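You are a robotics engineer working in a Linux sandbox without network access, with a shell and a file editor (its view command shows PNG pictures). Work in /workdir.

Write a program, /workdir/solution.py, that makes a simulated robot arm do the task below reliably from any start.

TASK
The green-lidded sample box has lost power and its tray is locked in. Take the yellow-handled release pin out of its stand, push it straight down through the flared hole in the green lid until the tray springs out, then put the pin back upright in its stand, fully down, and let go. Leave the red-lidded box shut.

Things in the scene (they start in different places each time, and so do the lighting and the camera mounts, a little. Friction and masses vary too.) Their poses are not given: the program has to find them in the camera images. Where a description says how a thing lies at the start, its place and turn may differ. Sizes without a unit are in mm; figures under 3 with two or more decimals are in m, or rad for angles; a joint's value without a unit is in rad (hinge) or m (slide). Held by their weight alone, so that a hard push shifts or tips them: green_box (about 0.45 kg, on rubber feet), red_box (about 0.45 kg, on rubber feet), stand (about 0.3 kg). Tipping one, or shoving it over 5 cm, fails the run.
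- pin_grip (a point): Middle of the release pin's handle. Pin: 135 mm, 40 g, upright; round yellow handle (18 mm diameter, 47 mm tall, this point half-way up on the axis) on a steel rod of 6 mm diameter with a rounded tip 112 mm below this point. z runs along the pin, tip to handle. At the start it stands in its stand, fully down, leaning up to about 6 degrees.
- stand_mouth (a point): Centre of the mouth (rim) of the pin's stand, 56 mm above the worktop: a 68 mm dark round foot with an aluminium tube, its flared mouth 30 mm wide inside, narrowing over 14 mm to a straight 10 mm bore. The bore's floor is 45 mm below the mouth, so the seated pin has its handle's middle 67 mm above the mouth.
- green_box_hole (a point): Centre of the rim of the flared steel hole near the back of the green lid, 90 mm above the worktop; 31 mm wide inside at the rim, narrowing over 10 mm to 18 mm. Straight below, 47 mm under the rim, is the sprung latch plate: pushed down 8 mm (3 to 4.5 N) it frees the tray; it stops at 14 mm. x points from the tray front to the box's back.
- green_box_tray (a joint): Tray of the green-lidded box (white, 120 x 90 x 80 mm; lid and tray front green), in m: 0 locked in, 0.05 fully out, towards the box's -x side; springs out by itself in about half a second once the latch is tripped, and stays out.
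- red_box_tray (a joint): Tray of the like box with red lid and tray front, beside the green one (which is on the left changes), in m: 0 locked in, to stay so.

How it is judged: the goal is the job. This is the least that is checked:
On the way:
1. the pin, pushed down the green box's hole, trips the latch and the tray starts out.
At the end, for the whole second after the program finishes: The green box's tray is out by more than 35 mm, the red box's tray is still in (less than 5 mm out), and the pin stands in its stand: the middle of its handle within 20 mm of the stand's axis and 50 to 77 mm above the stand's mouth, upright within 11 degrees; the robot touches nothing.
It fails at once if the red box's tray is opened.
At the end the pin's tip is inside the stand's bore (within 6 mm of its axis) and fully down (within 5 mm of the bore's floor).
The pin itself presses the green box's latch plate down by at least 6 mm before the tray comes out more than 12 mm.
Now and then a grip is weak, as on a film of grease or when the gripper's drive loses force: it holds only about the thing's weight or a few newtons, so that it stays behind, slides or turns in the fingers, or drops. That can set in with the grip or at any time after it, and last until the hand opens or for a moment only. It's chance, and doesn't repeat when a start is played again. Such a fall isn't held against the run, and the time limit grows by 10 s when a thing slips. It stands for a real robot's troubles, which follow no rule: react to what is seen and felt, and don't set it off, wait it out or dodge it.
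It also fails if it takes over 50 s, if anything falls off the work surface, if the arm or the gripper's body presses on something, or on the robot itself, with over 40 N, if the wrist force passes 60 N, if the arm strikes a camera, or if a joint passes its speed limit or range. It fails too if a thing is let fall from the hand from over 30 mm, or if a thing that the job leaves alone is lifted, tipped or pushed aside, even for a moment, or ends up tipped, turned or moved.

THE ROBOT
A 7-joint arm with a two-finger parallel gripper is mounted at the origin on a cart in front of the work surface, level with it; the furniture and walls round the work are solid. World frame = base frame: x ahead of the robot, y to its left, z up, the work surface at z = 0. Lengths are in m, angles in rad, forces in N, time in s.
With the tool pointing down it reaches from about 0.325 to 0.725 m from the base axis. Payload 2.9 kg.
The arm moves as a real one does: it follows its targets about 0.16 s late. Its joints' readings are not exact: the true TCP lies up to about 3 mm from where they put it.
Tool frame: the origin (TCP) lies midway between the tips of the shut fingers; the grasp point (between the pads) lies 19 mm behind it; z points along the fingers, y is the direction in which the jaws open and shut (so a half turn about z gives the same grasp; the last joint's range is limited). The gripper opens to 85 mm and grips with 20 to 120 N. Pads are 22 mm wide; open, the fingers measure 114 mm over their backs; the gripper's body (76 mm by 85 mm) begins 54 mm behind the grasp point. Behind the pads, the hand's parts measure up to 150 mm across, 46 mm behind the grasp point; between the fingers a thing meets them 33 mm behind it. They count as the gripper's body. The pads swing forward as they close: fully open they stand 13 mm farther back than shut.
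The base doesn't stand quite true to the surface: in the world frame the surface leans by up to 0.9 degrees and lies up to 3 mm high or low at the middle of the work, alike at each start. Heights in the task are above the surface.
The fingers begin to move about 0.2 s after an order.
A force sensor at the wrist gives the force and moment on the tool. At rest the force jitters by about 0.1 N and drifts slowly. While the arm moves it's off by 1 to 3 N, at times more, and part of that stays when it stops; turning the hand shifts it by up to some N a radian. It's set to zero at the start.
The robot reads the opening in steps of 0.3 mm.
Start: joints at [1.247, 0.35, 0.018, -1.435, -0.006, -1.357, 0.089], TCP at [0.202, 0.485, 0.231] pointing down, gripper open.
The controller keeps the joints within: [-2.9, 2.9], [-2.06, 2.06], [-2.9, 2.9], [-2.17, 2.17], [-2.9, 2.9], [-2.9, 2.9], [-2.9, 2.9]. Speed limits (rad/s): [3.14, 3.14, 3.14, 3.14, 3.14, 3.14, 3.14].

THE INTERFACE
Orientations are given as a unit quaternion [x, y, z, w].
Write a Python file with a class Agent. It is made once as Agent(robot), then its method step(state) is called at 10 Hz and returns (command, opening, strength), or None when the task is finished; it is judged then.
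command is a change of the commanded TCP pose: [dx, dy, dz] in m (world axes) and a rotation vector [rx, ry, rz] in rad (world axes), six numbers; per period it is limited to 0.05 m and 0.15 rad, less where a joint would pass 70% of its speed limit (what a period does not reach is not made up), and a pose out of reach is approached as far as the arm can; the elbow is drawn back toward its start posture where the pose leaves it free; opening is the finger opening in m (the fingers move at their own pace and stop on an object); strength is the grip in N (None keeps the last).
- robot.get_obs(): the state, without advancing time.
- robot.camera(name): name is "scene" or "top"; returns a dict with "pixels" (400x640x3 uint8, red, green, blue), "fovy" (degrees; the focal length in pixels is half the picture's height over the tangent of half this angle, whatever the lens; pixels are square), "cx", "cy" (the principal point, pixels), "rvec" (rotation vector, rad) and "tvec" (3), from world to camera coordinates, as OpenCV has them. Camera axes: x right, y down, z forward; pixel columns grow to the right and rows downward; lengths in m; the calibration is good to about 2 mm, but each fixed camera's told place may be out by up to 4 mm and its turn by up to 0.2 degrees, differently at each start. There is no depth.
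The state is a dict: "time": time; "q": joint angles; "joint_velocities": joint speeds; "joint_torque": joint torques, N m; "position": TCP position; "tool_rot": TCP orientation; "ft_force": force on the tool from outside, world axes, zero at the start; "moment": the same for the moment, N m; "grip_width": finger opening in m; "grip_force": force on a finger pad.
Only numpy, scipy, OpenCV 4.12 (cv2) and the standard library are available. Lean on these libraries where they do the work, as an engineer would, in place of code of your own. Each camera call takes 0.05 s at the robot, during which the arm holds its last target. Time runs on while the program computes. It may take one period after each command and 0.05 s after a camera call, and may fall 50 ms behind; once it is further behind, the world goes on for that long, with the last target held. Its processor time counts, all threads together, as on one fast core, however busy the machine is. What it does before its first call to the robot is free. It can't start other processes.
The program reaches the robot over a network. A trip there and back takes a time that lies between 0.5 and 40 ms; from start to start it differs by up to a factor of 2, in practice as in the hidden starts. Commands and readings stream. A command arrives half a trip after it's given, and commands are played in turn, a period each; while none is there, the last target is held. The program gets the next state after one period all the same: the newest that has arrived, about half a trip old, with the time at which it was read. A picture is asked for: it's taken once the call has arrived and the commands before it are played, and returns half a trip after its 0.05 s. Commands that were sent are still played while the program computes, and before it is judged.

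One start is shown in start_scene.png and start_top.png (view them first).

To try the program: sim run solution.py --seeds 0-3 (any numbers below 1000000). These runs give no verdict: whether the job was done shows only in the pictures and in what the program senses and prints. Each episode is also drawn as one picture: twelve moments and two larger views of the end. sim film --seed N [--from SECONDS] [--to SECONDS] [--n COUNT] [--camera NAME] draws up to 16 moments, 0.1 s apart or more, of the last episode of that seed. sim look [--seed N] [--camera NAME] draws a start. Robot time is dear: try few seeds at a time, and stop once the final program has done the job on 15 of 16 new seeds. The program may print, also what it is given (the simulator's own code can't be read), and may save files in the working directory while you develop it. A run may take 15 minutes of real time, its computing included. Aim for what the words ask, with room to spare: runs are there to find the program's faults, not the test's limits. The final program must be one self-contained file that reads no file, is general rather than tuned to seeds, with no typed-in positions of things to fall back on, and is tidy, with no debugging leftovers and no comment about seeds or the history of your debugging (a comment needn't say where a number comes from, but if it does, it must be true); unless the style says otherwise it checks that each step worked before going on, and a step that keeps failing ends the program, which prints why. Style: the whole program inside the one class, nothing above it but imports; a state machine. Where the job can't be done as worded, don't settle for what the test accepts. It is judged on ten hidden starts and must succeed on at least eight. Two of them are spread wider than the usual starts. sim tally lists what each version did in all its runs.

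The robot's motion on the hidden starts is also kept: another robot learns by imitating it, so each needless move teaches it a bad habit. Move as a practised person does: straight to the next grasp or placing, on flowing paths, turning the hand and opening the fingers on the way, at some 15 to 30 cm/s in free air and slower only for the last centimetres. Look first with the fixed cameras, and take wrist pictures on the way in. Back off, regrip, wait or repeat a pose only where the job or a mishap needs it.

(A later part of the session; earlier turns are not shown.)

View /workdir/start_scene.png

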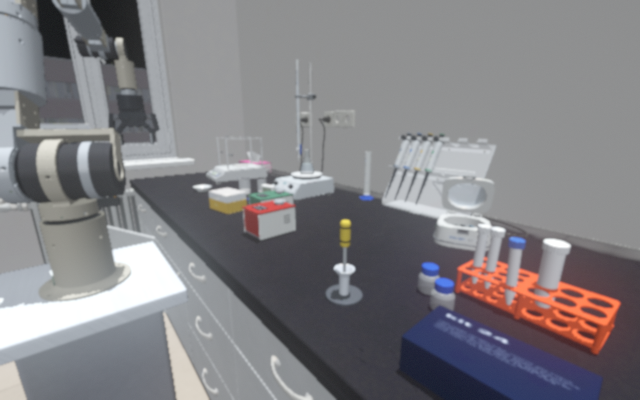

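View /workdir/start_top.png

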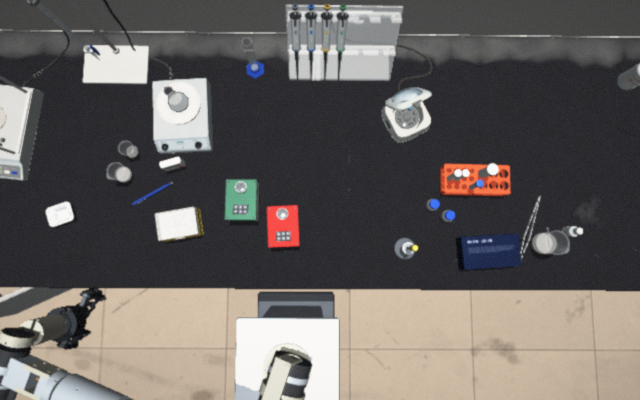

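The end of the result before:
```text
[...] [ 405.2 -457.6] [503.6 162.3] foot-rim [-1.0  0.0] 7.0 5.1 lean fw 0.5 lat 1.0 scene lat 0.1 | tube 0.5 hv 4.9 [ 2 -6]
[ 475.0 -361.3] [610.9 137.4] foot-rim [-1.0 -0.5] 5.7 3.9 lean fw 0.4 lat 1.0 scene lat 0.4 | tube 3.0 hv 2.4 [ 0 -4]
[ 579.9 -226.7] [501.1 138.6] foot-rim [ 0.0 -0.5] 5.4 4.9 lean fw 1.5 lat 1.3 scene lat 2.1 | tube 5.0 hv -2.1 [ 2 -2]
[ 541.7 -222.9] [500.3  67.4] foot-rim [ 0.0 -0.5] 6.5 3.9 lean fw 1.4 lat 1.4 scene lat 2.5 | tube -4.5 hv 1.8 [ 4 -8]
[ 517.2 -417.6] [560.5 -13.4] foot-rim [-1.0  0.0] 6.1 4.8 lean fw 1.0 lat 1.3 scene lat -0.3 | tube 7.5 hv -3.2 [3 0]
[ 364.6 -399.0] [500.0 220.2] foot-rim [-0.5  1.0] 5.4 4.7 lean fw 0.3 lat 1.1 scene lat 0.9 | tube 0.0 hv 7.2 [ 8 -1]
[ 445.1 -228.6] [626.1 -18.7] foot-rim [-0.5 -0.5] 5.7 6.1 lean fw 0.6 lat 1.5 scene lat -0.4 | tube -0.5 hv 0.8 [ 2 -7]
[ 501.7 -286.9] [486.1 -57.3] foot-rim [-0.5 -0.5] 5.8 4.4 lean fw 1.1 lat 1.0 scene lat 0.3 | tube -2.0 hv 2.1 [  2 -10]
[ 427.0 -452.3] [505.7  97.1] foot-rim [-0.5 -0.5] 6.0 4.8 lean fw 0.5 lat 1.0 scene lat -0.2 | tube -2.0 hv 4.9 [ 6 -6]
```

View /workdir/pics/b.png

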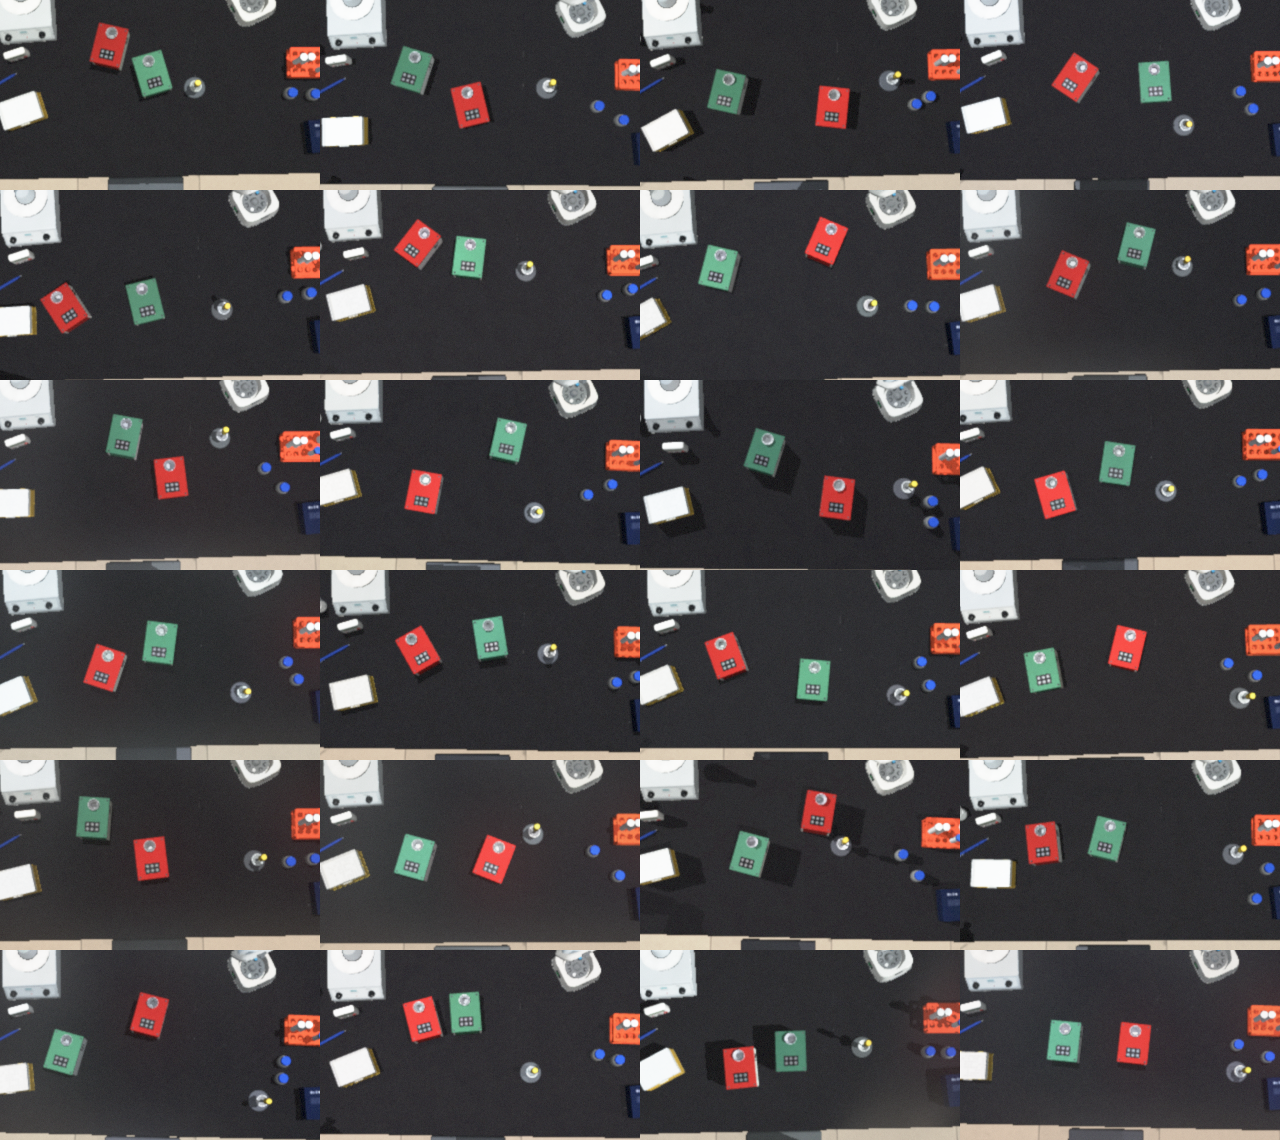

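```bash
cd /workdir; cat > solution.py <<'E'
from types import SimpleNamespace

import cv2
import numpy as np
from scipy.spatial.transform import Rotation


class Agent:
    """Trips the green box's latch with the release pin and returns the pin to its stand.

    States, one method each:
        survey -> reach -> grip -> carry -> insert -> press -> watch
               -> carry -> insert -> seat -> release -> done
    A pin that has slid in the fingers is set down in the hole or the stand and gripped anew
    (insert or watch -> reach); a lost one is looked for (stand_back -> search -> reach).

    Places are kept in the frame of the top camera's calibration; the scene camera and the
    arm are each tied to it by a measured offset. A pose is [x, y, z, yaw, pitch], with the
    jaws level; its position is the TCP's when the hand is empty, else the pin tip's.
    """

    DT = 0.1
    X, Y, Z = np.eye(3)

    # Pin, measured from its tip; stand and box, heights above the worktop.
    PIN_MIDDLE, PIN_CROWN, HANDLE_RADIUS = 0.112, 0.132, 0.009
    MOUTH_Z, BORE_FLOOR_Z, MOUTH_RADIUS, FOOT_RADIUS = 0.056, 0.011, 0.019, 0.034
    LID_Z, RIM_Z, PLATE_Z, RIM_RADIUS = 0.080, 0.090, 0.043, 0.0185
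    LID_HALF, HOLE_BACK = np.array([0.062, 0.047]), 0.037
    LATCH_STROKE = 0.012        # between the trip at 8 mm and the stop at 14 mm

    # Hand and arm.
    GRASP_BACK = 0.019
    STRENGTH, OPEN, AJAR = 35.0, 0.056, 0.032
    HELD_WIDTH = (0.014, 0.021)
    START_TARGET = np.array([0.202, 0.485, 0.231])
    START_JOINTS = np.array([1.247, 0.35, 0.018, -1.435, -0.006, -1.357, 0.089])
    JOINT_LIMITS = np.array([2.9, 2.06, 2.9, 2.17, 2.9, 2.9, 2.9])
    JOINT_AXES = np.array([Z, Y, Z, -Y, Z, -Y, Z])
    LINKS = np.array([[0, 0.0656, 0.2278], [0, 0, 0.4239], [0, -0.057, 0], [0, 0, 0.3853],
                      [0, -0.0526, 0], [0, 0, 0], [0, 0, 0.3128]])     # fitted to the readings

    # Motion.
    SPEED, LIFT_SPEED, ENTRY_SPEED, TOUCH_SPEED, TURN_SPEED = 0.30, 0.20, 0.06, 0.022, 0.9
    ACCELERATION = 0.5
    CARRY_Z, HOVER_Z = 0.125, 0.195
    TOUCH_FORCE, STOP_FORCE = 2.5, 14.0
    SLIDE_LIMIT = 0.007
    MAX_TRIES, STATE_TICKS = 5, 120

    def __init__(self, robot):
        self.robot = robot
        self.state, self.ticks = self.survey, 0
        self.tries = {}
        self.arm_offset, self.scene_offset = np.zeros(3), np.zeros(3)
        self.aim = self.aim_rot = None      # commanded pose; commanded orientation in full
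        self.plan = np.zeros((0, 5))        # pose increments of the coming periods
        self.lever = np.zeros(3)            # from the TCP to the steered point, tool axes
        self.sink_speed, self.idle = 0.0, 0
        self.opening = self.OPEN
        self.holding = self.hand_sighted = self.tray_seen = self.pressed = False
        self.forces = []

    def step(self, state):
        self.sense(state)
        if self.holding and self.width < self.HELD_WIDTH[0]:
            self.lose("the pin left the fingers")
        elif self.ticks > self.STATE_TICKS:
            self.stop(f"no progress in state '{self.state.__name__}'")
        self.ticks += 1
        if self.state is not None:
            self.state()
        if self.state is None:
            return None
        return self.next_command(), self.opening, self.STRENGTH

    def enter(self, state):
        self.state, self.ticks = state, 0

    def stop(self, why):
        print("Giving up:", why)
        self.enter(None)

    def may_retry(self, trouble):
        """Counts a mishap; ends the program if it keeps coming back."""
        self.tries[trouble] = self.tries.get(trouble, 0) + 1
        if self.tries[trouble] >= self.MAX_TRIES:
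            self.stop(f"{trouble}, {self.MAX_TRIES} times")
            return False
        print(f"{self.time:.1f} s: {trouble}")
        return True

    # ------------------------------------------------------------------ states

    def survey(self):
        """Finds the boxes, the stand and the pin, and ties the scene camera to the top one."""
        top, scene = self.look("top"), self.look("scene")
        self.green, self.red = self.find_box(top, self.greenness), self.find_box(top, self.redness)
        self.stand = self.find_stand(top)
        if self.green is None or self.stand is None:
            self.may_retry("cannot see the green box" if self.green is None else "cannot see the pin")
            return
        self.first = {"top": top, "scene": scene}
        tip, axis = self.pin_in_socket(top, self.stand, self.stand.crown)
        middle = tip + self.PIN_MIDDLE * axis
        seen = self.handle_offset(scene, middle)
        if seen is not None:
            self.scene_offset = -seen
            scene.offset = self.scene_offset
        sight = self.stand.floor - scene.eye
        self.facing = np.arctan2(sight[1], sight[0])    # the camera looks between the jaws
        self.begin_upright_grasp(tip, axis)

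    def reach(self):
        """Comes over the handle and sinks until the pads are on either side of it."""
        if self.steer(self.goal) and len(self.plan) > 6:
            return
        self.opening = self.grasp_opening
        off = self.off_axis(self.goal)
        height = self.pose[2] - self.goal[2]
        if not self.hand_sighted and off < 0.004 and height < 0.06:
            self.sight_hand()
        if self.ticks > 3 and self.push()[2] > 8.0:
            self.halt()
            if height > 0.008:
                self.lose("the fingers met something on the way to the handle")
                return
            self.goal[2] = self.pose[2] + 0.003
            self.stroke((self.goal - self.aim) * [0, 0, 1, 0, 0])
            self.enter(self.grip)
            return
        straddling = off < 0.008 or height < 0.03
        self.sink(self.goal[2] + (0.0 if straddling else 0.055), self.grasp_speed)
        if height < 0.012 and off < 0.0025 and self.aim[2] < self.goal[2] + 0.001:
            self.enter(self.grip)

    def grip(self):
        """Closes on the handle and notes where the pin's tip is in the hand."""
        self.opening = 0.0
        if self.ticks < 3 or (self.last_width - self.width > 0.0007 and self.ticks < 15):
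            return
        if self.width > self.HELD_WIDTH[1] and self.ticks < 15:
            return
        if not self.HELD_WIDTH[0] < self.width < self.HELD_WIDTH[1]:
            self.lose("the fingers missed the handle")
            return
        lever = self.rot.inv().apply(self.pin_tip - self.tcp)
        self.set_lever(lever * [1, 0, 1])
        self.holding, self.slid = True, False
        self.begin_carry(self.stand if self.pressed else self.green)

    def carry(self):
        """Lifts the pin and takes it over the target, checking on the way that it came along."""
        if not self.lift_checked and self.pose[2] > self.source_z + 0.025:
            self.lift_checked = True
            if self.check_slide(self.look("scene")) and self.source is not None:
                self.halt()
                self.socket, self.goal = self.source, np.r_[self.source_xy, 0, self.aim[3:]]
                self.begin_insert()
                return
        if len(self.plan) <= 4:
            self.begin_insert()

    def insert(self):
        """Lowers the tip through the flare to the plate or the floor, giving way to its sides."""
        socket, tip_z, push = self.socket, self.pose[2], self.push()
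        self.steer(self.goal)
        if not self.entry_checked and len(self.plan) == 0 and tip_z > socket.rim_z:
            self.entry_checked = True
            self.check_slide(self.look("scene"))
            return
        if tip_z > socket.rim_z + 0.008:
            self.tare()
            centred = self.off_axis(self.goal) < 0.005
            if centred and self.entry_checked:
                self.sink(socket.rim_z + 0.005, self.LIFT_SPEED, self.ENTRY_SPEED)
            else:
                self.sink(socket.rim_z + 0.015, self.LIFT_SPEED)
        elif tip_z > socket.floor[2] + 0.012:
            self.give_way(push)
            if push[2] > self.STOP_FORCE:
                self.back_out(push)
            elif push[2] > 2 * self.TOUCH_FORCE:
                self.sink_speed = 0.0
                self.nudge(0.5 * max(tip_z - 0.002 - self.aim[2], 0) * self.Z)
            elif push[2] > self.TOUCH_FORCE:
                self.sink(socket.floor[2], self.TOUCH_SPEED)
            else:
                self.sink(socket.floor[2] + 0.003, self.ENTRY_SPEED, self.TOUCH_SPEED)
        elif self.slid and not (self.pressed and socket is self.stand):
            self.sink(socket.floor[2], self.TOUCH_SPEED)
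            if tip_z < socket.floor[2] + 0.003 or push[2] > self.TOUCH_FORCE:
                self.regrip()
        else:
            self.contact_z = None
            self.depth_z = socket.floor[2] - self.LATCH_STROKE - 0.005
            self.enter(self.seat if socket is self.stand else self.press)
            self.state()

    def press(self):
        """Feels for the latch plate and pushes it most of the way to its stop."""
        push = self.push()
        if self.contact_z is None and push[2] > self.TOUCH_FORCE:
            self.contact_z = self.pose[2] + 0.001
            self.depth_z = self.contact_z - self.LATCH_STROKE
        self.sink(self.depth_z, self.TOUCH_SPEED)
        if push[2] > self.STOP_FORCE + 4.0:
            self.halt()
            self.enter(self.watch)
        elif self.pose[2] < self.depth_z + 0.004 and self.aim[2] < self.depth_z + 0.0005:
            self.enter(self.watch)

    def watch(self):
        """Holds the plate down until the tray is seen to come out."""
        if self.ticks % 2:
            return
        scene = self.look("scene")
        self.tray_seen = self.tray_is_out(scene, 0.02) or self.tray_is_out(self.look("top"), 0.02)
        self.pressed = self.tray_seen
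        if self.check_slide(scene):
            self.regrip()
        elif self.tray_seen:
            self.begin_carry(self.stand)
        elif self.ticks >= 6:
            if self.push()[2] < self.STOP_FORCE - 3.0 and self.tcp[2] > self.RIM_Z + 0.012:
                self.depth_z -= 0.004
                self.enter(self.press)
            elif self.may_retry("the tray was not seen to come out"):
                self.pressed = True
                self.begin_carry(self.stand)

    def seat(self):
        """Lowers the pin until it is felt to stand on the bore's floor."""
        floor = self.stand.floor[2]
        if self.push()[2] > self.TOUCH_FORCE or self.pose[2] < floor - 0.015:
            self.halt()
            self.let_go(self.OPEN)
            self.enter(self.release)
        elif self.aim[2] > floor:
            self.sink(floor, self.ENTRY_SPEED, self.TOUCH_SPEED)
        else:
            self.sink(floor - 0.02, self.TOUCH_SPEED / 2)

    def release(self):
        """Lifts the opened hand off the handle and checks the outcome."""
        if self.ticks == 2:
            self.stroke([0, 0, 0.075, 0, 0], self.LIFT_SPEED)
        if self.ticks <= 2 or len(self.plan):
            return
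        scene = self.look("scene")
        seen = self.handle_offset(scene, self.stand.floor + self.PIN_MIDDLE * self.Z)
        if seen is None or np.linalg.norm(seen) > 0.02 or abs(seen[2]) > 0.008:
            self.lose("the pin is not seen standing in its stand")
        elif self.tray_is_out(scene, 0.036) or self.tray_is_out(self.look("top"), 0.036):
            self.finish()
        else:
            self.lose("the tray is not seen to be out")

    def stand_back(self):
        """Takes the empty hand up and aside, out of the top camera's view of the mishap."""
        if self.ticks == 1:
            bearing = np.arctan2(self.aim[1], self.aim[0]) + 0.6
            bearing = min(bearing, self.START_JOINTS[0])
            self.goal = np.array([0.46 * np.cos(bearing), 0.46 * np.sin(bearing),
                                  self.HOVER_Z + 0.02, self.facing, 0.0])
            self.travel(self.goal, self.HOVER_Z - 0.03, self.goal[2], delay=2)
        elif len(self.plan) == 0:
            self.sighting = None
            self.enter(self.search)

    def search(self):
        """Finds the pin wherever it has come to rest, and plans how to take it up again."""
        top, scene = self.look("top"), self.look("scene")
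        if not self.is_hidden(top, self.green.centre):
            self.green = self.find_box(top, self.greenness) or self.green
            self.pressed = self.tray_seen = self.tray_is_out(top, 0.02)
        found, before = self.find_pin(top, scene), self.sighting
        self.sighting = found
        if found is None:
            if self.ticks >= 3 and self.may_retry("cannot see the pin"):
                self.enter(self.stand_back)
        elif before is not None and np.linalg.norm(found.middle - before.middle) < 0.002:
            if found.socket is self.stand and self.pressed:
                self.finish()
            elif found.socket is not None:
                self.begin_upright_grasp(found.tip, found.axis)
            else:
                self.begin_slanted_grasp(found.tip, found.axis)

    # ------------------------------------------------------------- transitions

    def begin_grasp(self, tip, axis, yaw, pitch, opening, speed):
        self.pin_tip = tip
        self.hold_pitch = pitch - np.arctan2(axis @ self.heading(yaw), axis[2])
        self.goal = self.grasp_pose(tip, axis, yaw, pitch)
        self.opening = self.grasp_opening = opening
        self.grasp_speed = speed
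        self.travel(self.goal, self.HOVER_Z - 0.03, self.HOVER_Z)
        self.enter(self.reach)

    def begin_upright_grasp(self, tip, axis):
        """The hand takes on the pin's lean along the pads; the jaws right the rest of it."""
        ahead = self.heading(self.facing)
        sideways = axis @ np.cross(self.Z, ahead)
        pitch = np.arctan2(axis @ ahead, axis[2])
        opening = min(self.OPEN + 2 * self.PIN_CROWN * abs(sideways), 0.085)
        axis = np.sin(pitch) * ahead + np.cos(pitch) * self.Z
        self.begin_grasp(tip, axis, self.facing, pitch, opening, self.LIFT_SPEED)

    def begin_slanted_grasp(self, tip, axis):
        grasp = self.choose_slanted_grasp(tip, axis)
        if grasp is None:
            self.stop("the fallen pin lies where the hand cannot take it up without a collision")
        else:
            self.begin_grasp(tip, axis, *grasp, self.AJAR + 0.006, 0.10)

    def begin_carry(self, socket):
        self.source = self.socket_at(self.pose[:3])
        self.source_xy, self.source_z = self.pose[:2].copy(), self.pose[2]
        self.socket = socket
        yaw = self.aim[3]
        if not self.held_upright():
            yaw = self.choose_hold_yaw(self.q, self.aim, self.lever, self.hold_pitch, socket)[0]
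            if yaw is None:
                self.stop("the arm cannot bring the pin upright over its target")
                return
        self.goal = np.r_[socket.floor, yaw, self.hold_pitch]
        self.lift_checked = False
        if self.source is socket:
            self.begin_insert()
            return
        leave_z = self.CARRY_Z - 0.02 if self.source is None else self.source.rim_z + 0.012
        self.travel(self.goal, leave_z, self.CARRY_Z)
        self.enter(self.carry)

    def begin_insert(self):
        self.entry_checked = self.pose[2] < self.socket.rim_z
        self.enter(self.insert)

    def back_out(self, push):
        """The tip is stuck on the rim: lifts it and aims again, off to the side it was pushed."""
        self.halt()
        if not self.may_retry("the pin's tip is stuck at the mouth"):
            return
        side = push[:2]
        if np.linalg.norm(side) < 0.2 * push[2]:
            side = self.heading(self.facing + np.pi * self.tries["the pin's tip is stuck at the mouth"])[:2]
        self.goal[:2] += 0.008 * side / np.linalg.norm(side)
        self.source, self.lift_checked = None, True
        self.travel(self.goal, self.socket.rim_z + 0.008, self.socket.rim_z + 0.02)
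        self.enter(self.carry)

    def regrip(self):
        """Eases the jaws off the supported pin and takes the handle by its middle again."""
        if not self.may_retry("gripping the pin anew"):
            return
        self.halt()
        self.pin_tip = np.r_[self.pose[:2], self.socket.floor[2]]
        yaw, pitch = self.aim[3:]
        lean = pitch - self.hold_pitch
        axis = np.sin(lean) * self.heading(yaw) + np.cos(lean) * self.Z
        self.let_go(self.AJAR)
        self.goal = self.grasp_pose(self.pin_tip, axis, yaw, pitch)
        self.grasp_opening, self.grasp_speed = self.AJAR, self.ENTRY_SPEED
        self.stroke(self.goal - self.aim, delay=1)
        self.enter(self.loosen)

    def loosen(self):
        """Waits for the jaws to come off the handle and the hand to reach its middle."""
        if self.width > self.HELD_WIDTH[1] + 0.003 and len(self.plan) == 0:
            self.enter(self.grip)

    def let_go(self, opening):
        self.holding, self.opening = False, opening
        self.set_lever(np.zeros(3))

    def lose(self, trouble):
        self.halt()
        self.let_go(self.OPEN if self.width > self.AJAR + 0.01 else self.AJAR + 0.006)
        if self.may_retry(trouble):
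            self.enter(self.stand_back)

    def finish(self):
        print("Done: the tray is out and the pin is back in its stand.")
        self.enter(None)

    # ------------------------------------------------------ sensing and motion

    def sense(self, state):
        self.last_width = self.width if self.aim is not None else state["grip_width"]
        self.width = state["grip_width"]
        self.forces = self.forces[-4:] + [np.asarray(state["ft_force"])]
        self.read_arm(state)
        if self.aim is None:
            self.aim = np.r_[self.START_TARGET, self.pose[3], 0.0]
            self.aim_rot = self.orientation(self.aim)
            self.tare()
        elif self.idle >= 8 and np.linalg.norm(self.push()) < self.TOUCH_FORCE:
            self.aim, self.aim_rot, self.idle = self.pose.copy(), self.rot, 0   # motion not made up

    def read_arm(self, state):
        self.time, self.q = state["time"], np.asarray(state["q"])
        self.tcp = state["position"] - self.arm_offset
        self.rot = Rotation.from_quat(state["tool_rot"])
        _, jaws, fingers = self.rot.as_matrix().T
        yaw = np.arctan2(jaws[0], -jaws[1])
        if self.aim is not None:
            yaw += 2 * np.pi * np.round((self.aim[3] - yaw) / (2 * np.pi))
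        pitch = np.arctan2(-fingers @ self.heading(yaw), -fingers[2])
        self.pose = np.r_[self.tcp + self.rot.apply(self.lever), yaw, pitch]

    def tare(self):
        self.force_zero = np.median(self.forces, axis=0)

    def push(self):
        return self.forces[-1] - self.force_zero

    def off_axis(self, goal):
        return np.linalg.norm(self.pose[:2] - goal[:2])

    def held_upright(self):
        return abs(self.hold_pitch) < 0.05 and abs(np.sin(self.aim[3] - self.facing)) < 0.2

    def set_lever(self, lever):
        self.aim[:3] += self.orientation(self.aim).apply(lever - self.lever)
        self.pose[:3] += self.rot.apply(lever - self.lever)
        self.lever = lever

    @staticmethod
    def heading(yaw):
        return np.array([np.cos(yaw), np.sin(yaw), 0.0])

    @staticmethod
    def orientation(pose):
        return Rotation.from_euler("ZYX", [pose[3], pose[4], np.pi])

    def profile(self, delta, speed):
        """Shares of a move done in each period: smooth start, steady speed, smooth stop."""
        seconds = max(np.linalg.norm(delta[:3]) / speed, np.linalg.norm(delta[3:]) / self.TURN_SPEED)
        ramp = int(np.clip(round(20 * np.sqrt(seconds * speed)), 2, 6))
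        shares = np.convolve(np.ones(int(np.ceil(seconds / self.DT + 1e-6))), np.hanning(ramp + 2)[1:-1])
        return shares / shares.sum()

    def stroke(self, delta, speed=ENTRY_SPEED, delay=0):
        """Lays a smooth move over those already planned; returns its running shares."""
        delta = np.asarray(delta, float)
        shares = self.profile(delta, speed)
        end = delay + len(shares)
        self.plan = np.pad(self.plan, ((0, max(end - len(self.plan), 0)), (0, 0)))
        self.plan[delay:end] += np.outer(shares, delta)
        return np.cumsum(shares)

    def travel(self, goal, leave_z, cruise_z, delay=0):
        """Goes to the cruising height, blending into the way across once above leave_z."""
        rise = cruise_z - self.aim[2]
        across = (goal - self.aim) * [1, 1, 0, 1, 1]
        if rise > 0:
            done = self.stroke([0, 0, rise, 0, 0], self.LIFT_SPEED, delay)
            delay += int(np.searchsorted(self.aim[2] + rise * done, leave_z))
        else:
            across[2] = rise
        self.stroke(across, self.SPEED, delay)
        self.sink_speed = 0.0

    def steer(self, goal):
        """Makes the planned motion end over the goal; tells whether some of it is left."""
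        rest = (goal - self.aim - self.plan.sum(axis=0)) * [1, 1, 0, 1, 1]
        if np.linalg.norm(rest[:2]) > 0.0005 or np.linalg.norm(rest[3:]) > 0.01:
            self.stroke(rest)
        return len(self.plan) > 0

    def nudge(self, shift):
        if len(self.plan) == 0:
            self.plan = np.zeros((1, 5))
        self.plan[0, :3] += shift

    def sink(self, z, speed, end_speed=0.0):
        """One period of a descent that comes to z with end_speed."""
        rest = max(self.aim[2] + self.plan[:, 2].sum() - z, 0.0)
        braking = np.sqrt(end_speed ** 2 + self.ACCELERATION * rest)
        self.sink_speed = min(speed, braking, self.sink_speed + self.ACCELERATION * self.DT)
        if end_speed == 0.0:
            self.sink_speed = min(self.sink_speed, rest / self.DT)
        if self.sink_speed > 1e-6:
            self.nudge(-self.sink_speed * self.DT * self.Z)

    def give_way(self, push):
        """Shifts the goal along a sideways push on the pin."""
        size = np.linalg.norm(push[:2])
        if size > 1.5:
            shift = np.r_[push[:2], 0] / size * min(0.0005 * (size - 1.0), 0.001)
            self.goal[:3] += shift
            self.nudge(shift)

    def halt(self):
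        """Drops the planned motion and takes back the lead of a descent over the arm."""
        self.plan, self.sink_speed = np.zeros((0, 5)), 0.0
        self.nudge(max(self.pose[2] - self.aim[2], 0.0) * self.Z)

    def next_command(self):
        move = self.plan[0] if len(self.plan) else np.zeros(5)
        self.plan = self.plan[1:]
        self.idle = 0 if move.any() else self.idle + 1
        self.aim = self.aim + move
        rot = self.orientation(self.aim)
        shift = move[:3] - rot.apply(self.lever) + self.aim_rot.apply(self.lever)
        turn = (rot * self.aim_rot.inv()).as_rotvec()
        self.aim_rot = rot
        return np.r_[shift, turn]

    # -------------------------------------------------------- grasps and reach

    def grasp_pose(self, tip, axis, yaw, pitch):
        """The grasp point on the handle's middle, the pads' corners clear of what it lies on."""
        middle = tip + self.PIN_MIDDLE * axis
        fingers = self.orientation([0, 0, 0, yaw, pitch]).apply(self.Z)
        depth = self.GRASP_BACK
        if axis[2] < 0.5:
            spare = self.HANDLE_RADIUS + 0.019 * axis[2] - 0.011 * abs(np.sin(pitch)) - 0.001
            depth = min(depth, spare / -fingers[2])
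        return np.r_[middle + depth * fingers, yaw, pitch]

    def choose_slanted_grasp(self, tip, axis):
        """Yaw and pitch that take up a fallen pin so that it can then be held upright."""
        self.map_heights()
        bearing, lean = np.arctan2(axis[1], axis[0]), np.arccos(axis[2])
        options = []
        for slant in np.unique(np.minimum(np.radians([40, 30, 20, 10, 0]), lean)):
            for turns in range(-2, 3):
                yaw, pitch = bearing + turns * np.pi, slant * (-1) ** turns
                pose = self.grasp_pose(tip, axis, yaw, pitch)
                overlap = self.overlap(pose, np.zeros(3), self.AJAR + 0.006)
                if overlap < 0.01 and abs(yaw - self.aim[3]) < 1.6 * np.pi:
                    options.append((100 * overlap - slant + 0.1 * abs(yaw - self.aim[3]), pose, turns))
        for _, pose, turns in sorted(options, key=lambda option: option[0]):
            over = np.r_[pose[:2], self.HOVER_Z, pose[3:]]
            q = self.follow(self.q, [self.aim, over, pose], np.zeros(3))
            if q is None:
                continue
            lever = self.orientation(pose).inv().apply(tip - pose[:3])
            held, hold_pitch = np.r_[tip, pose[3:]], pose[4] - lean * (-1) ** turns
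            socket = self.stand if self.pressed else self.green
            if self.choose_hold_yaw(q, held, lever, hold_pitch, socket)[0] is not None:
                return pose[3], pose[4]
        return None

    def choose_hold_yaw(self, q, start, lever, pitch, socket):
        """The yaw for lowering a slantwise held pin into a socket, and the joints there."""
        options = []
        for turn in np.radians(np.arange(-200, 201, 20)):
            end = np.r_[socket.floor - self.LATCH_STROKE * self.Z * (socket is self.green),
                        start[3] + turn, pitch]
            overlap = self.overlap(end, lever, self.OPEN)
            if overlap < 0.01:
                options.append((200 * overlap + abs(turn), end))
        for _, end in sorted(options, key=lambda option: option[0]):
            path = [start] + [np.r_[p[:2], self.CARRY_Z, p[3:]] for p in (start, end)] + [end]
            q_end = self.follow(q, path, lever)
            if q_end is not None:
                return end[3], q_end
        return None, None

    def kinematics(self, q):
        """Places of the joints and the TCP, the joints' axes, and the tool's orientation."""
        frame, places, axes = np.eye(3), [np.zeros(3)], []
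        for angle, axis, link in zip(q, self.JOINT_AXES, self.LINKS):
            axes.append(frame @ axis)
            frame = frame @ cv2.Rodrigues(angle * axis)[0]
            places.append(places[-1] + frame @ link)
        return np.array(places), np.array(axes), frame * [-1, -1, 1]

    def follow(self, q, path, lever):
        """The joints after tracking a path of poses; None if it nears a limit or a singularity."""
        q = q.copy()
        for start, end in zip(path, path[1:]):
            count = int(np.max(np.abs(end - start) / [0.04, 0.04, 0.04, 0.15, 0.15])) + 2
            for pose in np.linspace(start, end, count):
                rot = self.orientation(pose).as_matrix()
                places, axes, tool = self.kinematics(q)
                error = np.r_[pose[:3] - rot @ lever - places[-1], cv2.Rodrigues(rot @ tool.T)[0].ravel()]
                jacobian = np.c_[np.cross(axes, places[-1] - places[:-1]), axes].T
                drift = 0.1 * (self.START_JOINTS - q)
                change = drift + np.linalg.lstsq(jacobian, error - jacobian @ drift, rcond=None)[0]
                q += change
                if (np.any(np.abs(q) > self.JOINT_LIMITS - 0.05) or np.abs(change).max() > 0.4
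                        or q[3] > -0.4 or q[5] > -0.25):
                    return None
        return q

    def map_heights(self):
        """Heights over the worktop on a 4 mm grid; things of unknown height count as tall."""
        cells = np.arange(-200, 201) * 0.004
        grid = np.stack(np.meshgrid(cells, cells, [0.03], indexing="ij"), axis=-1)[:, :, 0]
        self.map_origin = self.green.centre[:2] + cells[0]
        grid[..., :2] += self.green.centre[:2]
        colours = self.sample(self.first["top"], grid)
        ground = np.median(colours[150:250, 150:250], axis=(0, 1))
        clutter = cv2.medianBlur(((colours - ground).max(axis=2) > 30).astype(np.uint8), 3)
        _, labels, stats, _ = cv2.connectedComponentsWithStats(clutter)
        heights = 0.12 * ((clutter > 0) & (stats[labels, cv2.CC_STAT_AREA] < 6000))
        distance = np.linalg.norm(grid[..., :2] - self.stand.floor[:2], axis=2)
        heights[distance < 0.06] = 0.0
        heights[distance < self.FOOT_RADIUS] = 0.006
        heights[distance < self.MOUTH_RADIUS + 0.004] = self.MOUTH_Z
        boxes = [box for box in (self.green, self.red) if box is not None]
        for box in boxes:
            heights[self.over_box(box, grid, 0.025)] = 0.0
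        for box in boxes:
            if box is self.green and self.pressed:
                heights[self.over_box(box, grid + 0.05 * box.back, 0.003)] = self.LID_Z - 0.005
            heights[self.over_box(box, grid, 0.003)] = self.LID_Z
            heights[np.linalg.norm(grid[..., :2] - box.floor[:2], axis=2) < self.RIM_RADIUS] = self.RIM_Z
        self.heights = heights

    def overlap(self, pose, lever, opening):
        """How deep the hand's outline would dip into the height map."""
        finger = opening / 2 + 0.008
        outline = [(0.003, 0.011, finger), (0.02, 0.011, finger), (0.04, 0.014, finger + 0.008),
                   (0.055, 0.018, finger + 0.028), (0.075, 0.03, finger + 0.036), (0.1, 0.038, 0.072),
                   (0.13, 0.04, 0.045), (0.18, 0.045, 0.045), (0.24, 0.05, 0.05), (0.31, 0.09, 0.09)]
        points = np.array([[a * thick, b * wide, -back] for back, thick, wide in outline
                           for a in (-1, 0, 1) for b in (-1, -0.5, 0.5, 1)])
        points = pose[:3] + self.orientation(pose).apply(points - lever)
        i, j = np.clip(np.round((points[:, :2] - self.map_origin) / 0.004).astype(int), 0, 400).T
        return max((self.heights[i, j] - points[:, 2]).max(), 0.0)

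    def over_box(self, box, points, margin):
        local = (points - box.centre) @ np.c_[box.back, np.cross(self.Z, box.back)]
        return np.all(np.abs(local) < self.LID_HALF + margin, axis=-1)

    def socket_at(self, tip):
        for socket in filter(None, (self.stand, self.green, self.red)):
            if np.linalg.norm(tip[:2] - socket.floor[:2]) < 0.015 and tip[2] < socket.rim_z:
                return socket
        return None

    # ----------------------------------------------------------------- cameras

    def look(self, name):
        shot = self.robot.camera(name)
        self.read_arm(self.robot.get_obs())
        focal = shot["pixels"].shape[0] / 2 / np.tan(np.radians(shot["fovy"]) / 2)
        lens = np.array([[focal, 0, shot["cx"]], [0, focal, shot["cy"]], [0, 0, 1]])
        rot = cv2.Rodrigues(np.asarray(shot["rvec"], float))[0]
        return SimpleNamespace(name=name, image=shot["pixels"].astype(np.float32), matrix=lens @ rot,
                               eye=-rot.T @ shot["tvec"],
                               offset=self.scene_offset if name == "scene" else np.zeros(3))

    @staticmethod
    def project(view, points):
        rays = (points - view.offset - view.eye) @ view.matrix.T
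        return rays[..., :2] / rays[..., 2:]

    @staticmethod
    def unproject(view, pixel, z):
        eye, ray = view.eye + view.offset, np.linalg.solve(view.matrix, np.r_[pixel, 1.0])
        return eye + ray * (z - eye[2]) / ray[2]

    def sample(self, view, points):
        """Colours seen at a two-dimensional array of world points."""
        return cv2.remap(view.image, self.project(view, points).astype(np.float32), None, cv2.INTER_CUBIC)

    def patch(self, view, centre, right, down, columns, rows, pitch):
        """The picture laid on a plane: (2 rows + 1) by (2 columns + 1) samples, pitch apart."""
        u, v = np.meshgrid(np.arange(-columns, columns + 1) * pitch, np.arange(-rows, rows + 1) * pitch)
        return self.sample(view, centre + u[..., None] * right + v[..., None] * down)

    def across_sight(self, view, point):
        right = np.cross(point - view.eye, self.Z)
        return right / np.linalg.norm(right)

    @staticmethod
    def yellowness(image):
        red, green, blue = np.moveaxis(image, -1, 0)
        return np.minimum(red, green) - blue - 2 * np.maximum(0.8 * red - green, 0)

    @staticmethod
    def greenness(image):
        return np.minimum(image[..., 1] - image[..., 0], 3 * (image[..., 1] - image[..., 2]))

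    @staticmethod
    def redness(image):
        return image[..., 0] - image[..., 1] - 3 * np.maximum(image[..., 1] - image[..., 2], 0)

    @staticmethod
    def blobs(mask, smallest, largest):
        _, _, stats, centres = cv2.connectedComponentsWithStats(mask.astype(np.uint8))
        return [centre for area, centre in zip(stats[1:, cv2.CC_STAT_AREA], centres[1:])
                if smallest <= area <= largest]

    def fit_circle(self, view, guess, radius, reach, level, ignore_handle=False):
        """Centre and edge strength of a level circle with higher level(image) inside."""
        pitch = 0.0005
        half = round((radius + 0.003) / pitch)
        size = half + round(reach / pitch)
        image = self.patch(view, guess, self.X, self.Y, size, size, pitch)
        slopes = [cv2.Sobel(level(image), cv2.CV_32F, *order) for order in ((1, 0), (0, 1))]
        weight = 1 / np.sqrt(np.hypot(*slopes) + 20)
        if ignore_handle:
            weight *= cv2.erode((self.yellowness(image) < 20).astype(np.uint8), np.ones((7, 7)))
        offsets = np.meshgrid(*[np.arange(-half, half + 1) * pitch] * 2)
        distance = np.hypot(*offsets) + 1e-9
        ring = np.exp(-0.5 * ((distance - radius) / 0.001) ** 2)
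        score = sum(cv2.matchTemplate(slope * weight, np.float32(-ring * offset / distance / ring.sum()),
                                      cv2.TM_CCORR) for slope, offset in zip(slopes, offsets))
        _, strength, _, best = cv2.minMaxLoc(score)
        return guess + np.r_[np.array(best) - (size - half), 0] * pitch, strength

    def find_box(self, top, colour):
        """The lid of this colour and its hole, or None."""
        for pixel in self.blobs(colour(top.image) > 25, 500, 2000):
            guess = self.unproject(top, pixel, self.LID_Z)
            level = colour(self.patch(top, guess, self.X, self.Y, 100, 100, 0.001))
            mask = (level > np.median(level[level > 25]) / 2).astype(np.uint8)
            outlines = cv2.findContours(mask, cv2.RETR_EXTERNAL, cv2.CHAIN_APPROX_SIMPLE)[0]
            middle, sides, angle = cv2.minAreaRect(max(outlines, key=cv2.contourArea))
            if np.abs(np.sort(sides)[::-1] / 2000 - self.LID_HALF).max() > 0.009:
                continue
            centre = guess + np.r_[np.array(middle) - 100, 0] * 0.001
            along = self.heading(np.radians(angle + 90 * (sides[0] < sides[1])))
            ends = []
            for back in (along, -along):
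                hole = centre + self.HOLE_BACK * back + (self.RIM_Z - self.LID_Z) * self.Z
                fit = self.fit_circle(top, hole, self.RIM_RADIUS, 0.005, lambda image: -colour(image))
                ends.append((*fit, back))
            hole, _, back = max(ends, key=lambda end: end[1])
            return SimpleNamespace(centre=centre, back=back, floor=np.r_[hole[:2], self.PLATE_Z],
                                   rim_z=self.RIM_Z, throat=0.037, play=0.006)
        return None

    def find_stand(self, top):
        """The yellow spot that has a stand's mouth and foot under it, or None."""
        best, best_strength = None, 5.0
        for pixel in self.blobs(self.yellowness(top.image) > 45, 15, 120):
            crown = self.unproject(top, pixel, self.BORE_FLOOR_Z + self.PIN_CROWN)
            if not 0.25 < np.linalg.norm(crown[:2]) < 0.85:
                continue
            mouth, mouth_strength = self.fit_circle(top, np.r_[crown[:2], self.MOUTH_Z], self.MOUTH_RADIUS,
                                                    0.02, lambda image: image[..., 2].copy(), True)
            foot, foot_strength = self.fit_circle(top, np.r_[mouth[:2], 0.005], self.FOOT_RADIUS,
                                                  0.003, lambda image: image[..., 2].copy(), True)
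            if mouth_strength + foot_strength > best_strength:
                best_strength = mouth_strength + foot_strength
                best = SimpleNamespace(floor=np.r_[(mouth + foot)[:2] / 2, self.BORE_FLOOR_Z],
                                       rim_z=self.MOUTH_Z, throat=0.031, play=0.002, crown=crown)
        return best

    def pin_in_socket(self, top, socket, crown):
        """Tip and axis of a pin that stands in a socket with its top near crown."""
        crown = self.fit_circle(top, crown, self.HANDLE_RADIUS, 0.008, self.yellowness)[0]
        out = (crown - socket.floor) * [1, 1, 0]
        lean = np.linalg.norm(out) + 1e-9
        # A pin that leans on the throat's edge has its tip off to the other side.
        kick = (lean - socket.play) * socket.throat / (self.PIN_CROWN - socket.throat) - socket.play
        tip = socket.floor - out / lean * max(kick, 0.0)
        return tip, (crown - tip) / np.linalg.norm(crown - tip)

    def handle_offset(self, scene, middle):
        """How far from middle, across the line of sight, the handle is seen; None if it is not."""
        right = self.across_sight(scene, middle)
        level = self.yellowness(self.patch(scene, middle, right, -self.Z, 35, 70, 0.001))
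        mask = cv2.morphologyEx((level > 35).astype(np.uint8), cv2.MORPH_CLOSE, np.ones((9, 1)))
        _, _, stats, centres = cv2.connectedComponentsWithStats(mask)
        for (_, row, width, height, _), centre in zip(stats[1:], centres[1:]):
            if 8 <= width <= 30 and 38 <= height <= 58:
                return 0.001 * ((centre[0] - 35) * right - (row + (height - 1) / 2 - 70) * self.Z)
        return None

    def sight_hand(self):
        """Ties the arm to the cameras along the jaws, by the hand's axis of symmetry."""
        self.hand_sighted = True
        scene = self.look("scene")
        right, fingers = self.across_sight(scene, self.tcp), self.rot.apply(self.Z)
        grey = self.patch(scene, self.tcp - 0.1 * fingers, right, fingers, 200, 60, 0.0005).mean(axis=2)
        dark, light = np.percentile(grey, [20, 75])
        edges = np.gradient(np.clip(grey, dark, dark + 0.7 * (light - dark)), axis=1)
        mirrored = np.ascontiguousarray(-edges[:, ::-1][:, 60:-60])
        _, match, _, best = cv2.minMaxLoc(cv2.matchTemplate(edges, mirrored, cv2.TM_CCORR_NORMED))
        if match > 0.4:
            seen = (best[0] - 60) / 2 * 0.0005 * right
            self.arm_offset = self.arm_offset - seen
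            self.aim[:3] += seen
            self.pose[:3] += seen

    def check_slide(self, scene):
        """Tells whether the handle has slid in the fingers, and if so allows for it."""
        if not self.held_upright():
            return False
        axis = -self.rot.apply(self.Z)
        seen = self.handle_offset(scene, self.pose[:3] + self.PIN_MIDDLE * axis)
        if seen is None or abs(seen[2]) < self.SLIDE_LIMIT:
            return False
        print(f"{self.time:.1f} s: the pin has slid {1000 * seen[2]:+.0f} mm in the fingers")
        self.set_lever(self.lever - seen[2] * self.Z)
        self.slid = True
        return True

    def is_hidden(self, view, point):
        """Whether the arm stands between the camera and the point."""
        joints = self.kinematics(self.q)[0][1:]
        arm = np.linspace(joints[:-1], joints[1:], 12).reshape(-1, 3)
        arm = arm[np.linalg.norm(arm - joints[-1], axis=1) > 0.1]
        ray = (view.eye - point) / np.linalg.norm(view.eye - point)
        return np.linalg.norm(np.cross(arm - point, ray), axis=1).min() < 0.075

    def tray_is_out(self, view, distance):
        """Whether the white tray is seen this far in front of the green box."""
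        box = self.green
        side = np.cross(self.Z, box.back)
        centre = box.centre - (self.LID_HALF[0] + distance - 0.005) * box.back
        if view.name == "top":
            centre, spread = centre - 0.025 * self.Z, side
        else:
            near = np.sign(side @ (view.eye - centre)) * side
            centre, spread = centre + 0.04 * near - 0.05 * self.Z, 0.5 * self.Z
        if self.is_hidden(view, centre):
            return False
        now, before = (self.patch(picture, centre, box.back, spread, 2, 15, 0.002).min(axis=2)
                       for picture in (view, self.first[view.name]))
        return bool(np.mean(now - before > 30) > 0.4)

    def find_pin(self, top, scene):
        """The pin standing in a socket, or lying or leaning anywhere; None if it is not seen."""
        level = self.yellowness(top.image)
        known = self.yellowness(self.first["top"].image) > 30
        spot = self.project(top, self.stand.crown)
        known = cv2.dilate(known.astype(np.uint8), np.ones((3, 3)))
        cv2.circle(known, np.round(spot).astype(int).tolist(), 12, 0, -1)
        mask = cv2.morphologyEx(((level > 40) & (known == 0)).astype(np.uint8), cv2.MORPH_CLOSE, np.ones((3, 3)))
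        for pixel in self.blobs(mask, 25, 170):
            middle = self.triangulate(top, scene, pixel)
            for socket in filter(None, (self.stand, self.green, self.red)):
                crown = self.unproject(top, pixel, socket.floor[2] + self.PIN_CROWN)
                if (middle is not None and abs(middle[2] - socket.floor[2] - self.PIN_MIDDLE) < 0.015
                        and np.linalg.norm((middle - socket.floor)[:2]) < 0.045):
                    tip, axis = self.pin_in_socket(top, socket, crown)
                    return SimpleNamespace(tip=tip, axis=axis, middle=middle, socket=socket)
            found = self.trace_rod(top, scene, pixel, middle)
            if found is not None:
                return found
        return None

    def triangulate(self, top, scene, pixel):
        """Where on this ray of the top camera the scene camera sees the handle, or None."""
        fresh = self.yellowness(scene.image) > 35
        stale = self.yellowness(self.first["scene"].image) > 25
        spot = self.project(scene, self.stand.floor + self.PIN_MIDDLE * self.Z)
        stale = cv2.circle(stale.astype(np.uint8), np.round(spot).astype(int).tolist(), 22, 0, -1)
        mask = cv2.morphologyEx((fresh & (stale == 0)).astype(np.uint8), cv2.MORPH_CLOSE, np.ones((3, 3)))
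        ray = np.linspace(self.unproject(top, pixel, 0.0), self.unproject(top, pixel, 0.18), 181)
        track, best, best_gap = self.project(scene, ray), None, 5.0
        for centre in self.blobs(mask, 15, 700):
            gaps = np.linalg.norm(track - centre, axis=1)
            if gaps.min() < best_gap:
                best, best_gap = ray[gaps.argmin()], gaps.min()
        return best

    def trace_rod(self, top, scene, pixel, middle):
        """A fallen pin's pose: the direction from its handle in which the rod shows best."""
        on_table = self.unproject(top, pixel, self.HANDLE_RADIUS)
        on_lid = self.unproject(top, pixel, self.LID_Z + self.HANDLE_RADIUS)
        over_lid = any(self.over_box(box, on_lid, 0.0) for box in filter(None, (self.green, self.red)))
        if middle is None:
            middle = on_lid if over_lid else on_table
        elif middle[2] < 0.022:
            middle = on_table
        elif over_lid and abs(middle[2] - on_lid[2]) < 0.007:
            middle = on_lid
        bearings = np.radians(np.arange(360))
        flat = np.c_[np.cos(bearings), np.sin(bearings), 0 * bearings]
        along = np.linspace(0.03, self.PIN_MIDDLE - 0.004, 20)[:, None, None]
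        best, best_score = None, 8.0
        for tip_z in (0.003, self.LID_Z + 0.003):
            rise = (middle[2] - tip_z) / self.PIN_MIDDLE
            if not -0.2 < rise < 0.98:
                continue
            axes = flat * np.sqrt(1 - rise ** 2) + rise * self.Z
            rods, score = middle - along * axes, 0.0
            for view, weight in ((top, 1.0), (scene, 0.3)):
                aside = np.cross(axes, middle - view.eye)
                aside *= 0.007 / np.linalg.norm(aside, axis=1, keepdims=True)
                on, left, right = ((self.sample(view, rods + k * aside)
                                    - self.sample(self.first[view.name], rods + k * aside))[..., 0]
                                   for k in (0, -1, 1))
                ridge = np.abs(on - (left + right) / 2) - np.abs(left - right) / 2
                score = score + weight * np.sqrt(np.maximum(ridge, 0) * 25).mean(axis=0)
            if score.max() > best_score:
                best, best_score = axes[score.argmax()], score.max()
        if best is None:
            return None
        return SimpleNamespace(tip=middle - self.PIN_MIDDLE * best, axis=best, middle=middle, socket=None)
E
cat > devtail.py <<'E'

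import pickle, os
Base = Agent
class Agent(Base):
    def __init__(s, robot):
        s.log=[];s.pics=[];s.notes=[];s.raw=robot;s.last=None
        class R:
            def get_obs(_): return robot.get_obs()
            def camera(_,n):
                c=robot.camera(n);s.pics.append((s.state.__name__,n,robot.get_obs(),c,s.pose.copy(),s.scene_offset.copy(),s.arm_offset.copy()));return c
        super().__init__(R())
    def handle_offset(s,v,m):
        r=super().handle_offset(v,m)
        s.notes.append('%s:%s'%(s.state.__name__,None if r is None else '%.1f/%.1f'%(1e3*r@s.across_sight(v,m),1e3*r[2])));return r
    def tray_is_out(s,v,d):
        r=super().tray_is_out(v,d);s.notes.append('tray-%s:%d'%(v.name,r));return r
    def hook(s,st): pass
    def step(s,st):
        n=s.state.__name__
        s.hook(st)
        try: r=super().step(st)
        except Exception:
            import traceback;traceback.print_exc();print(traceback.format_exc());r=None
        if n!=s.last: s.notes.append('[%s %.1f]'%(n,st['time']));s.last=n
        s.log.append(dict(st,tag=n,aim=s.aim.copy(),pose=s.pose.copy(),op=s.opening,push=s.push()))
        if r is None:
            name='/workdir/logs/r%05d.pkl'%(int(abs(s.pics[0][3]['tvec'][0])*1e9)%100000)
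            pickle.dump((s.log,s.pics),open(name,'wb'))
            g=[l['grip_force'] for l in s.log if l['tag'] in('carry','insert','press')]
            print(name,'arm',np.round(s.arm_offset*1e3,1),'contact',getattr(s,'contact_z',None),'mingrip',round(min(g),1) if g else None,' '.join(s.notes))
        return r
E
cat > lg.py <<'E'
import pickle,sys,numpy as np
np.set_printoptions(precision=1,suppress=True,linewidth=200,floatmode='fixed')
L=pickle.load(open(sys.argv[1],'rb'))[0];a,b=map(float,sys.argv[2:4]) if len(sys.argv)>2 else (0,99)
k=np.array([1e3,1e3,1e3,57.3,57.3])
for l in L:
  if a<=l['time']<=b: print('%.2f'%l['time'],l['tag'],l['aim']*k,((l['pose']-l['aim'])*k)[:3],l['push'],'%.0f %.1f %.1f'%(l['op']*1e3,l['grip_width']*1e3,l['grip_force']))
E
cat > off.py <<'E'
import pickle,glob,time,numpy as np
from solution import Agent
np.set_printoptions(precision=1,suppress=True,linewidth=200,floatmode='fixed')
for f in sorted(glob.glob('data/p*.pkl')):
    d=pickle.load(open(f,'rb'))
    class R:
        def camera(s,n):return d[n][0]
        def get_obs(s):return d['st']
    a=Agent(R());t=time.process_time();a.step(d['st']);t=time.process_time()-t
    print(a.state.__name__,'%.2f'%t,a.stand.floor*1e3,a.green.floor*1e3,a.green.back,None if a.red is None else a.red.back,a.scene_offset*1e3,'%.1f'%np.degrees(a.goal[4]))
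E
python3 off.py
```

```text
reach 0.07 [ 516.6 -184.1   11.0] [591.2 -41.1  43.0] [1.0 0.3 0.0] [ 1.0 -0.2 -0.0] [-6.1  5.2  0.5] 0.4
reach 0.07 [ 550.3 -266.7   11.0] [632.5 143.3  43.0] [ 1.0 -0.3 -0.0] [1.0 0.2 0.0] [-0.3  0.3 -1.0] 0.6
reach 0.06 [ 548.5 -356.8   11.0] [556.2 149.3  43.0] [ 1.0 -0.2 -0.0] [ 1.0 -0.1 -0.0] [ 2.6 -3.4  4.0] 0.3
reach 0.06 [ 407.4 -267.3   11.0] [ 577.7 -170.6   43.0] [1.0 0.0 0.0] [ 0.8 -0.6 -0.0] [ 3.1 -2.5 -2.0] 0.7
reach 0.07 [ 448.6 -256.2   11.0] [509.6  -9.2  43.0] [1.0 0.2 0.0] [0.8 0.5 0.0] [-0.8  0.7 -2.5] 0.6
reach 0.06 [ 561.4 -218.8   11.0] [635.2 -41.3  43.0] [ 1.0 -0.1 -0.0] [ 0.8 -0.6 -0.0] [-0.3  0.3 -0.5] 0.9
reach 0.05 [ 460.2 -288.0   11.0] [622.8 159.3  43.0] [ 1.0 -0.3 -0.0] [ 0.9 -0.4 -0.0] [-1.5  1.4 -2.5] 0.5
reach 0.05 [ 578.0 -270.5   11.0] [ 674.3 -130.8   43.0] [ 1.0 -0.3 -0.0] [ 0.9 -0.4 -0.0] [-0.3  0.3  4.5] 0.7
reach 0.06 [ 627.1 -287.5   11.0] [665.5  13.2  43.0] [ 1.0 -0.2 -0.0] [1.0 0.1 0.0] [-0.7  1.0 -1.0] 0.6
reach 0.06 [ 398.8 -252.2   11.0] [ 656.7 -165.9   43.0] [ 1.0 -0.2 -0.0] [ 1.0 -0.2 -0.0] [-1.2  0.9 -0.5] 0.3
reach 0.05 [ 491.4 -394.4   11.0] [629.5  34.0  43.0] [ 1.0 -0.3 -0.0] [ 1.0 -0.1 -0.0] [-0.5  0.7 -0.0] 0.6
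reach 0.06 [ 450.6 -235.0   11.0] [569.0 -87.2  43.0] [ 1.0 -0.2 -0.0] [1.0 0.3 0.0] [ 1.0 -0.9  0.5] 0.3
reach 0.06 [ 407.4 -313.6   11.0] [598.9 -67.0  43.0] [ 1.0 -0.1 -0.0] [ 0.9 -0.3 -0.0] [ 2.8 -2.5 -2.5] 0.7
reach 0.05 [ 556.7 -269.4   11.0] [630.9 -76.0  43.0] [1.0 0.2 0.0] [0.9 0.5 0.0] [ 2.7 -3.2 -1.0] 0.7
reach 0.06 [ 408.3 -376.6   11.0] [ 490.0 -109.0   43.0] [ 1.0 -0.1 -0.0] [0.9 0.3 0.0] [ 0.9 -0.9 -3.5] 0.5
reach 0.05 [ 404.8 -457.7   11.0] [540.6 168.6  43.0] [1.0 0.2 0.0] [ 1.0 -0.3 -0.0] [ 0.2 -0.3 -4.5] 0.5
reach 0.05 [ 474.7 -361.7   11.0] [647.0 133.9  43.0] [ 1.0 -0.1 -0.0] [1.0 0.1 0.0] [-1.3  1.5 -2.5] 0.5
reach 0.04 [ 579.8 -226.9   11.0] [536.8 128.2  43.0] [ 1.0 -0.3 -0.0] [ 0.9 -0.4 -0.0] [-4.1  4.6  1.5] 0.6
reach 0.05 [ 541.7 -223.2   11.0] [536.7  58.0  43.0] [ 1.0 -0.2 -0.0] [ 1.0 -0.1 -0.0] [ 2.4 -2.4 -1.0] 0.7
reach 0.05 [ 516.7 -417.6   11.0] [597.6 -22.6  43.0] [ 1.0 -0.2 -0.0] [1.0 0.1 0.0] [-3.4  5.1  3.5] 0.6
reach 0.05 [ 364.2 -398.6   11.0] [536.0 210.7  43.0] [ 1.0 -0.2 -0.0] [ 1.0 -0.2 -0.0] [ 0.0 -0.0 -6.5] 0.1
reach 0.05 [ 444.8 -229.0   11.0] [664.0 -15.1  43.0] [1.0 0.1 0.0] [1.0 0.3 0.0] [ 1.9 -1.7  1.0] 0.5
reach 0.04 [ 501.3 -286.8   11.0] [525.2 -55.9  43.0] [ 1.0 -0.0 -0.0] [1.0 0.1 0.0] [ 2.0 -2.2 -3.0] 0.6
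reach 0.04 [ 426.5 -452.9   11.0] [543.0  93.9  43.0] [ 1.0 -0.1 -0.0] [ 1.0 -0.1 -0.0] [ 1.8 -2.5 -4.5] 0.7
```

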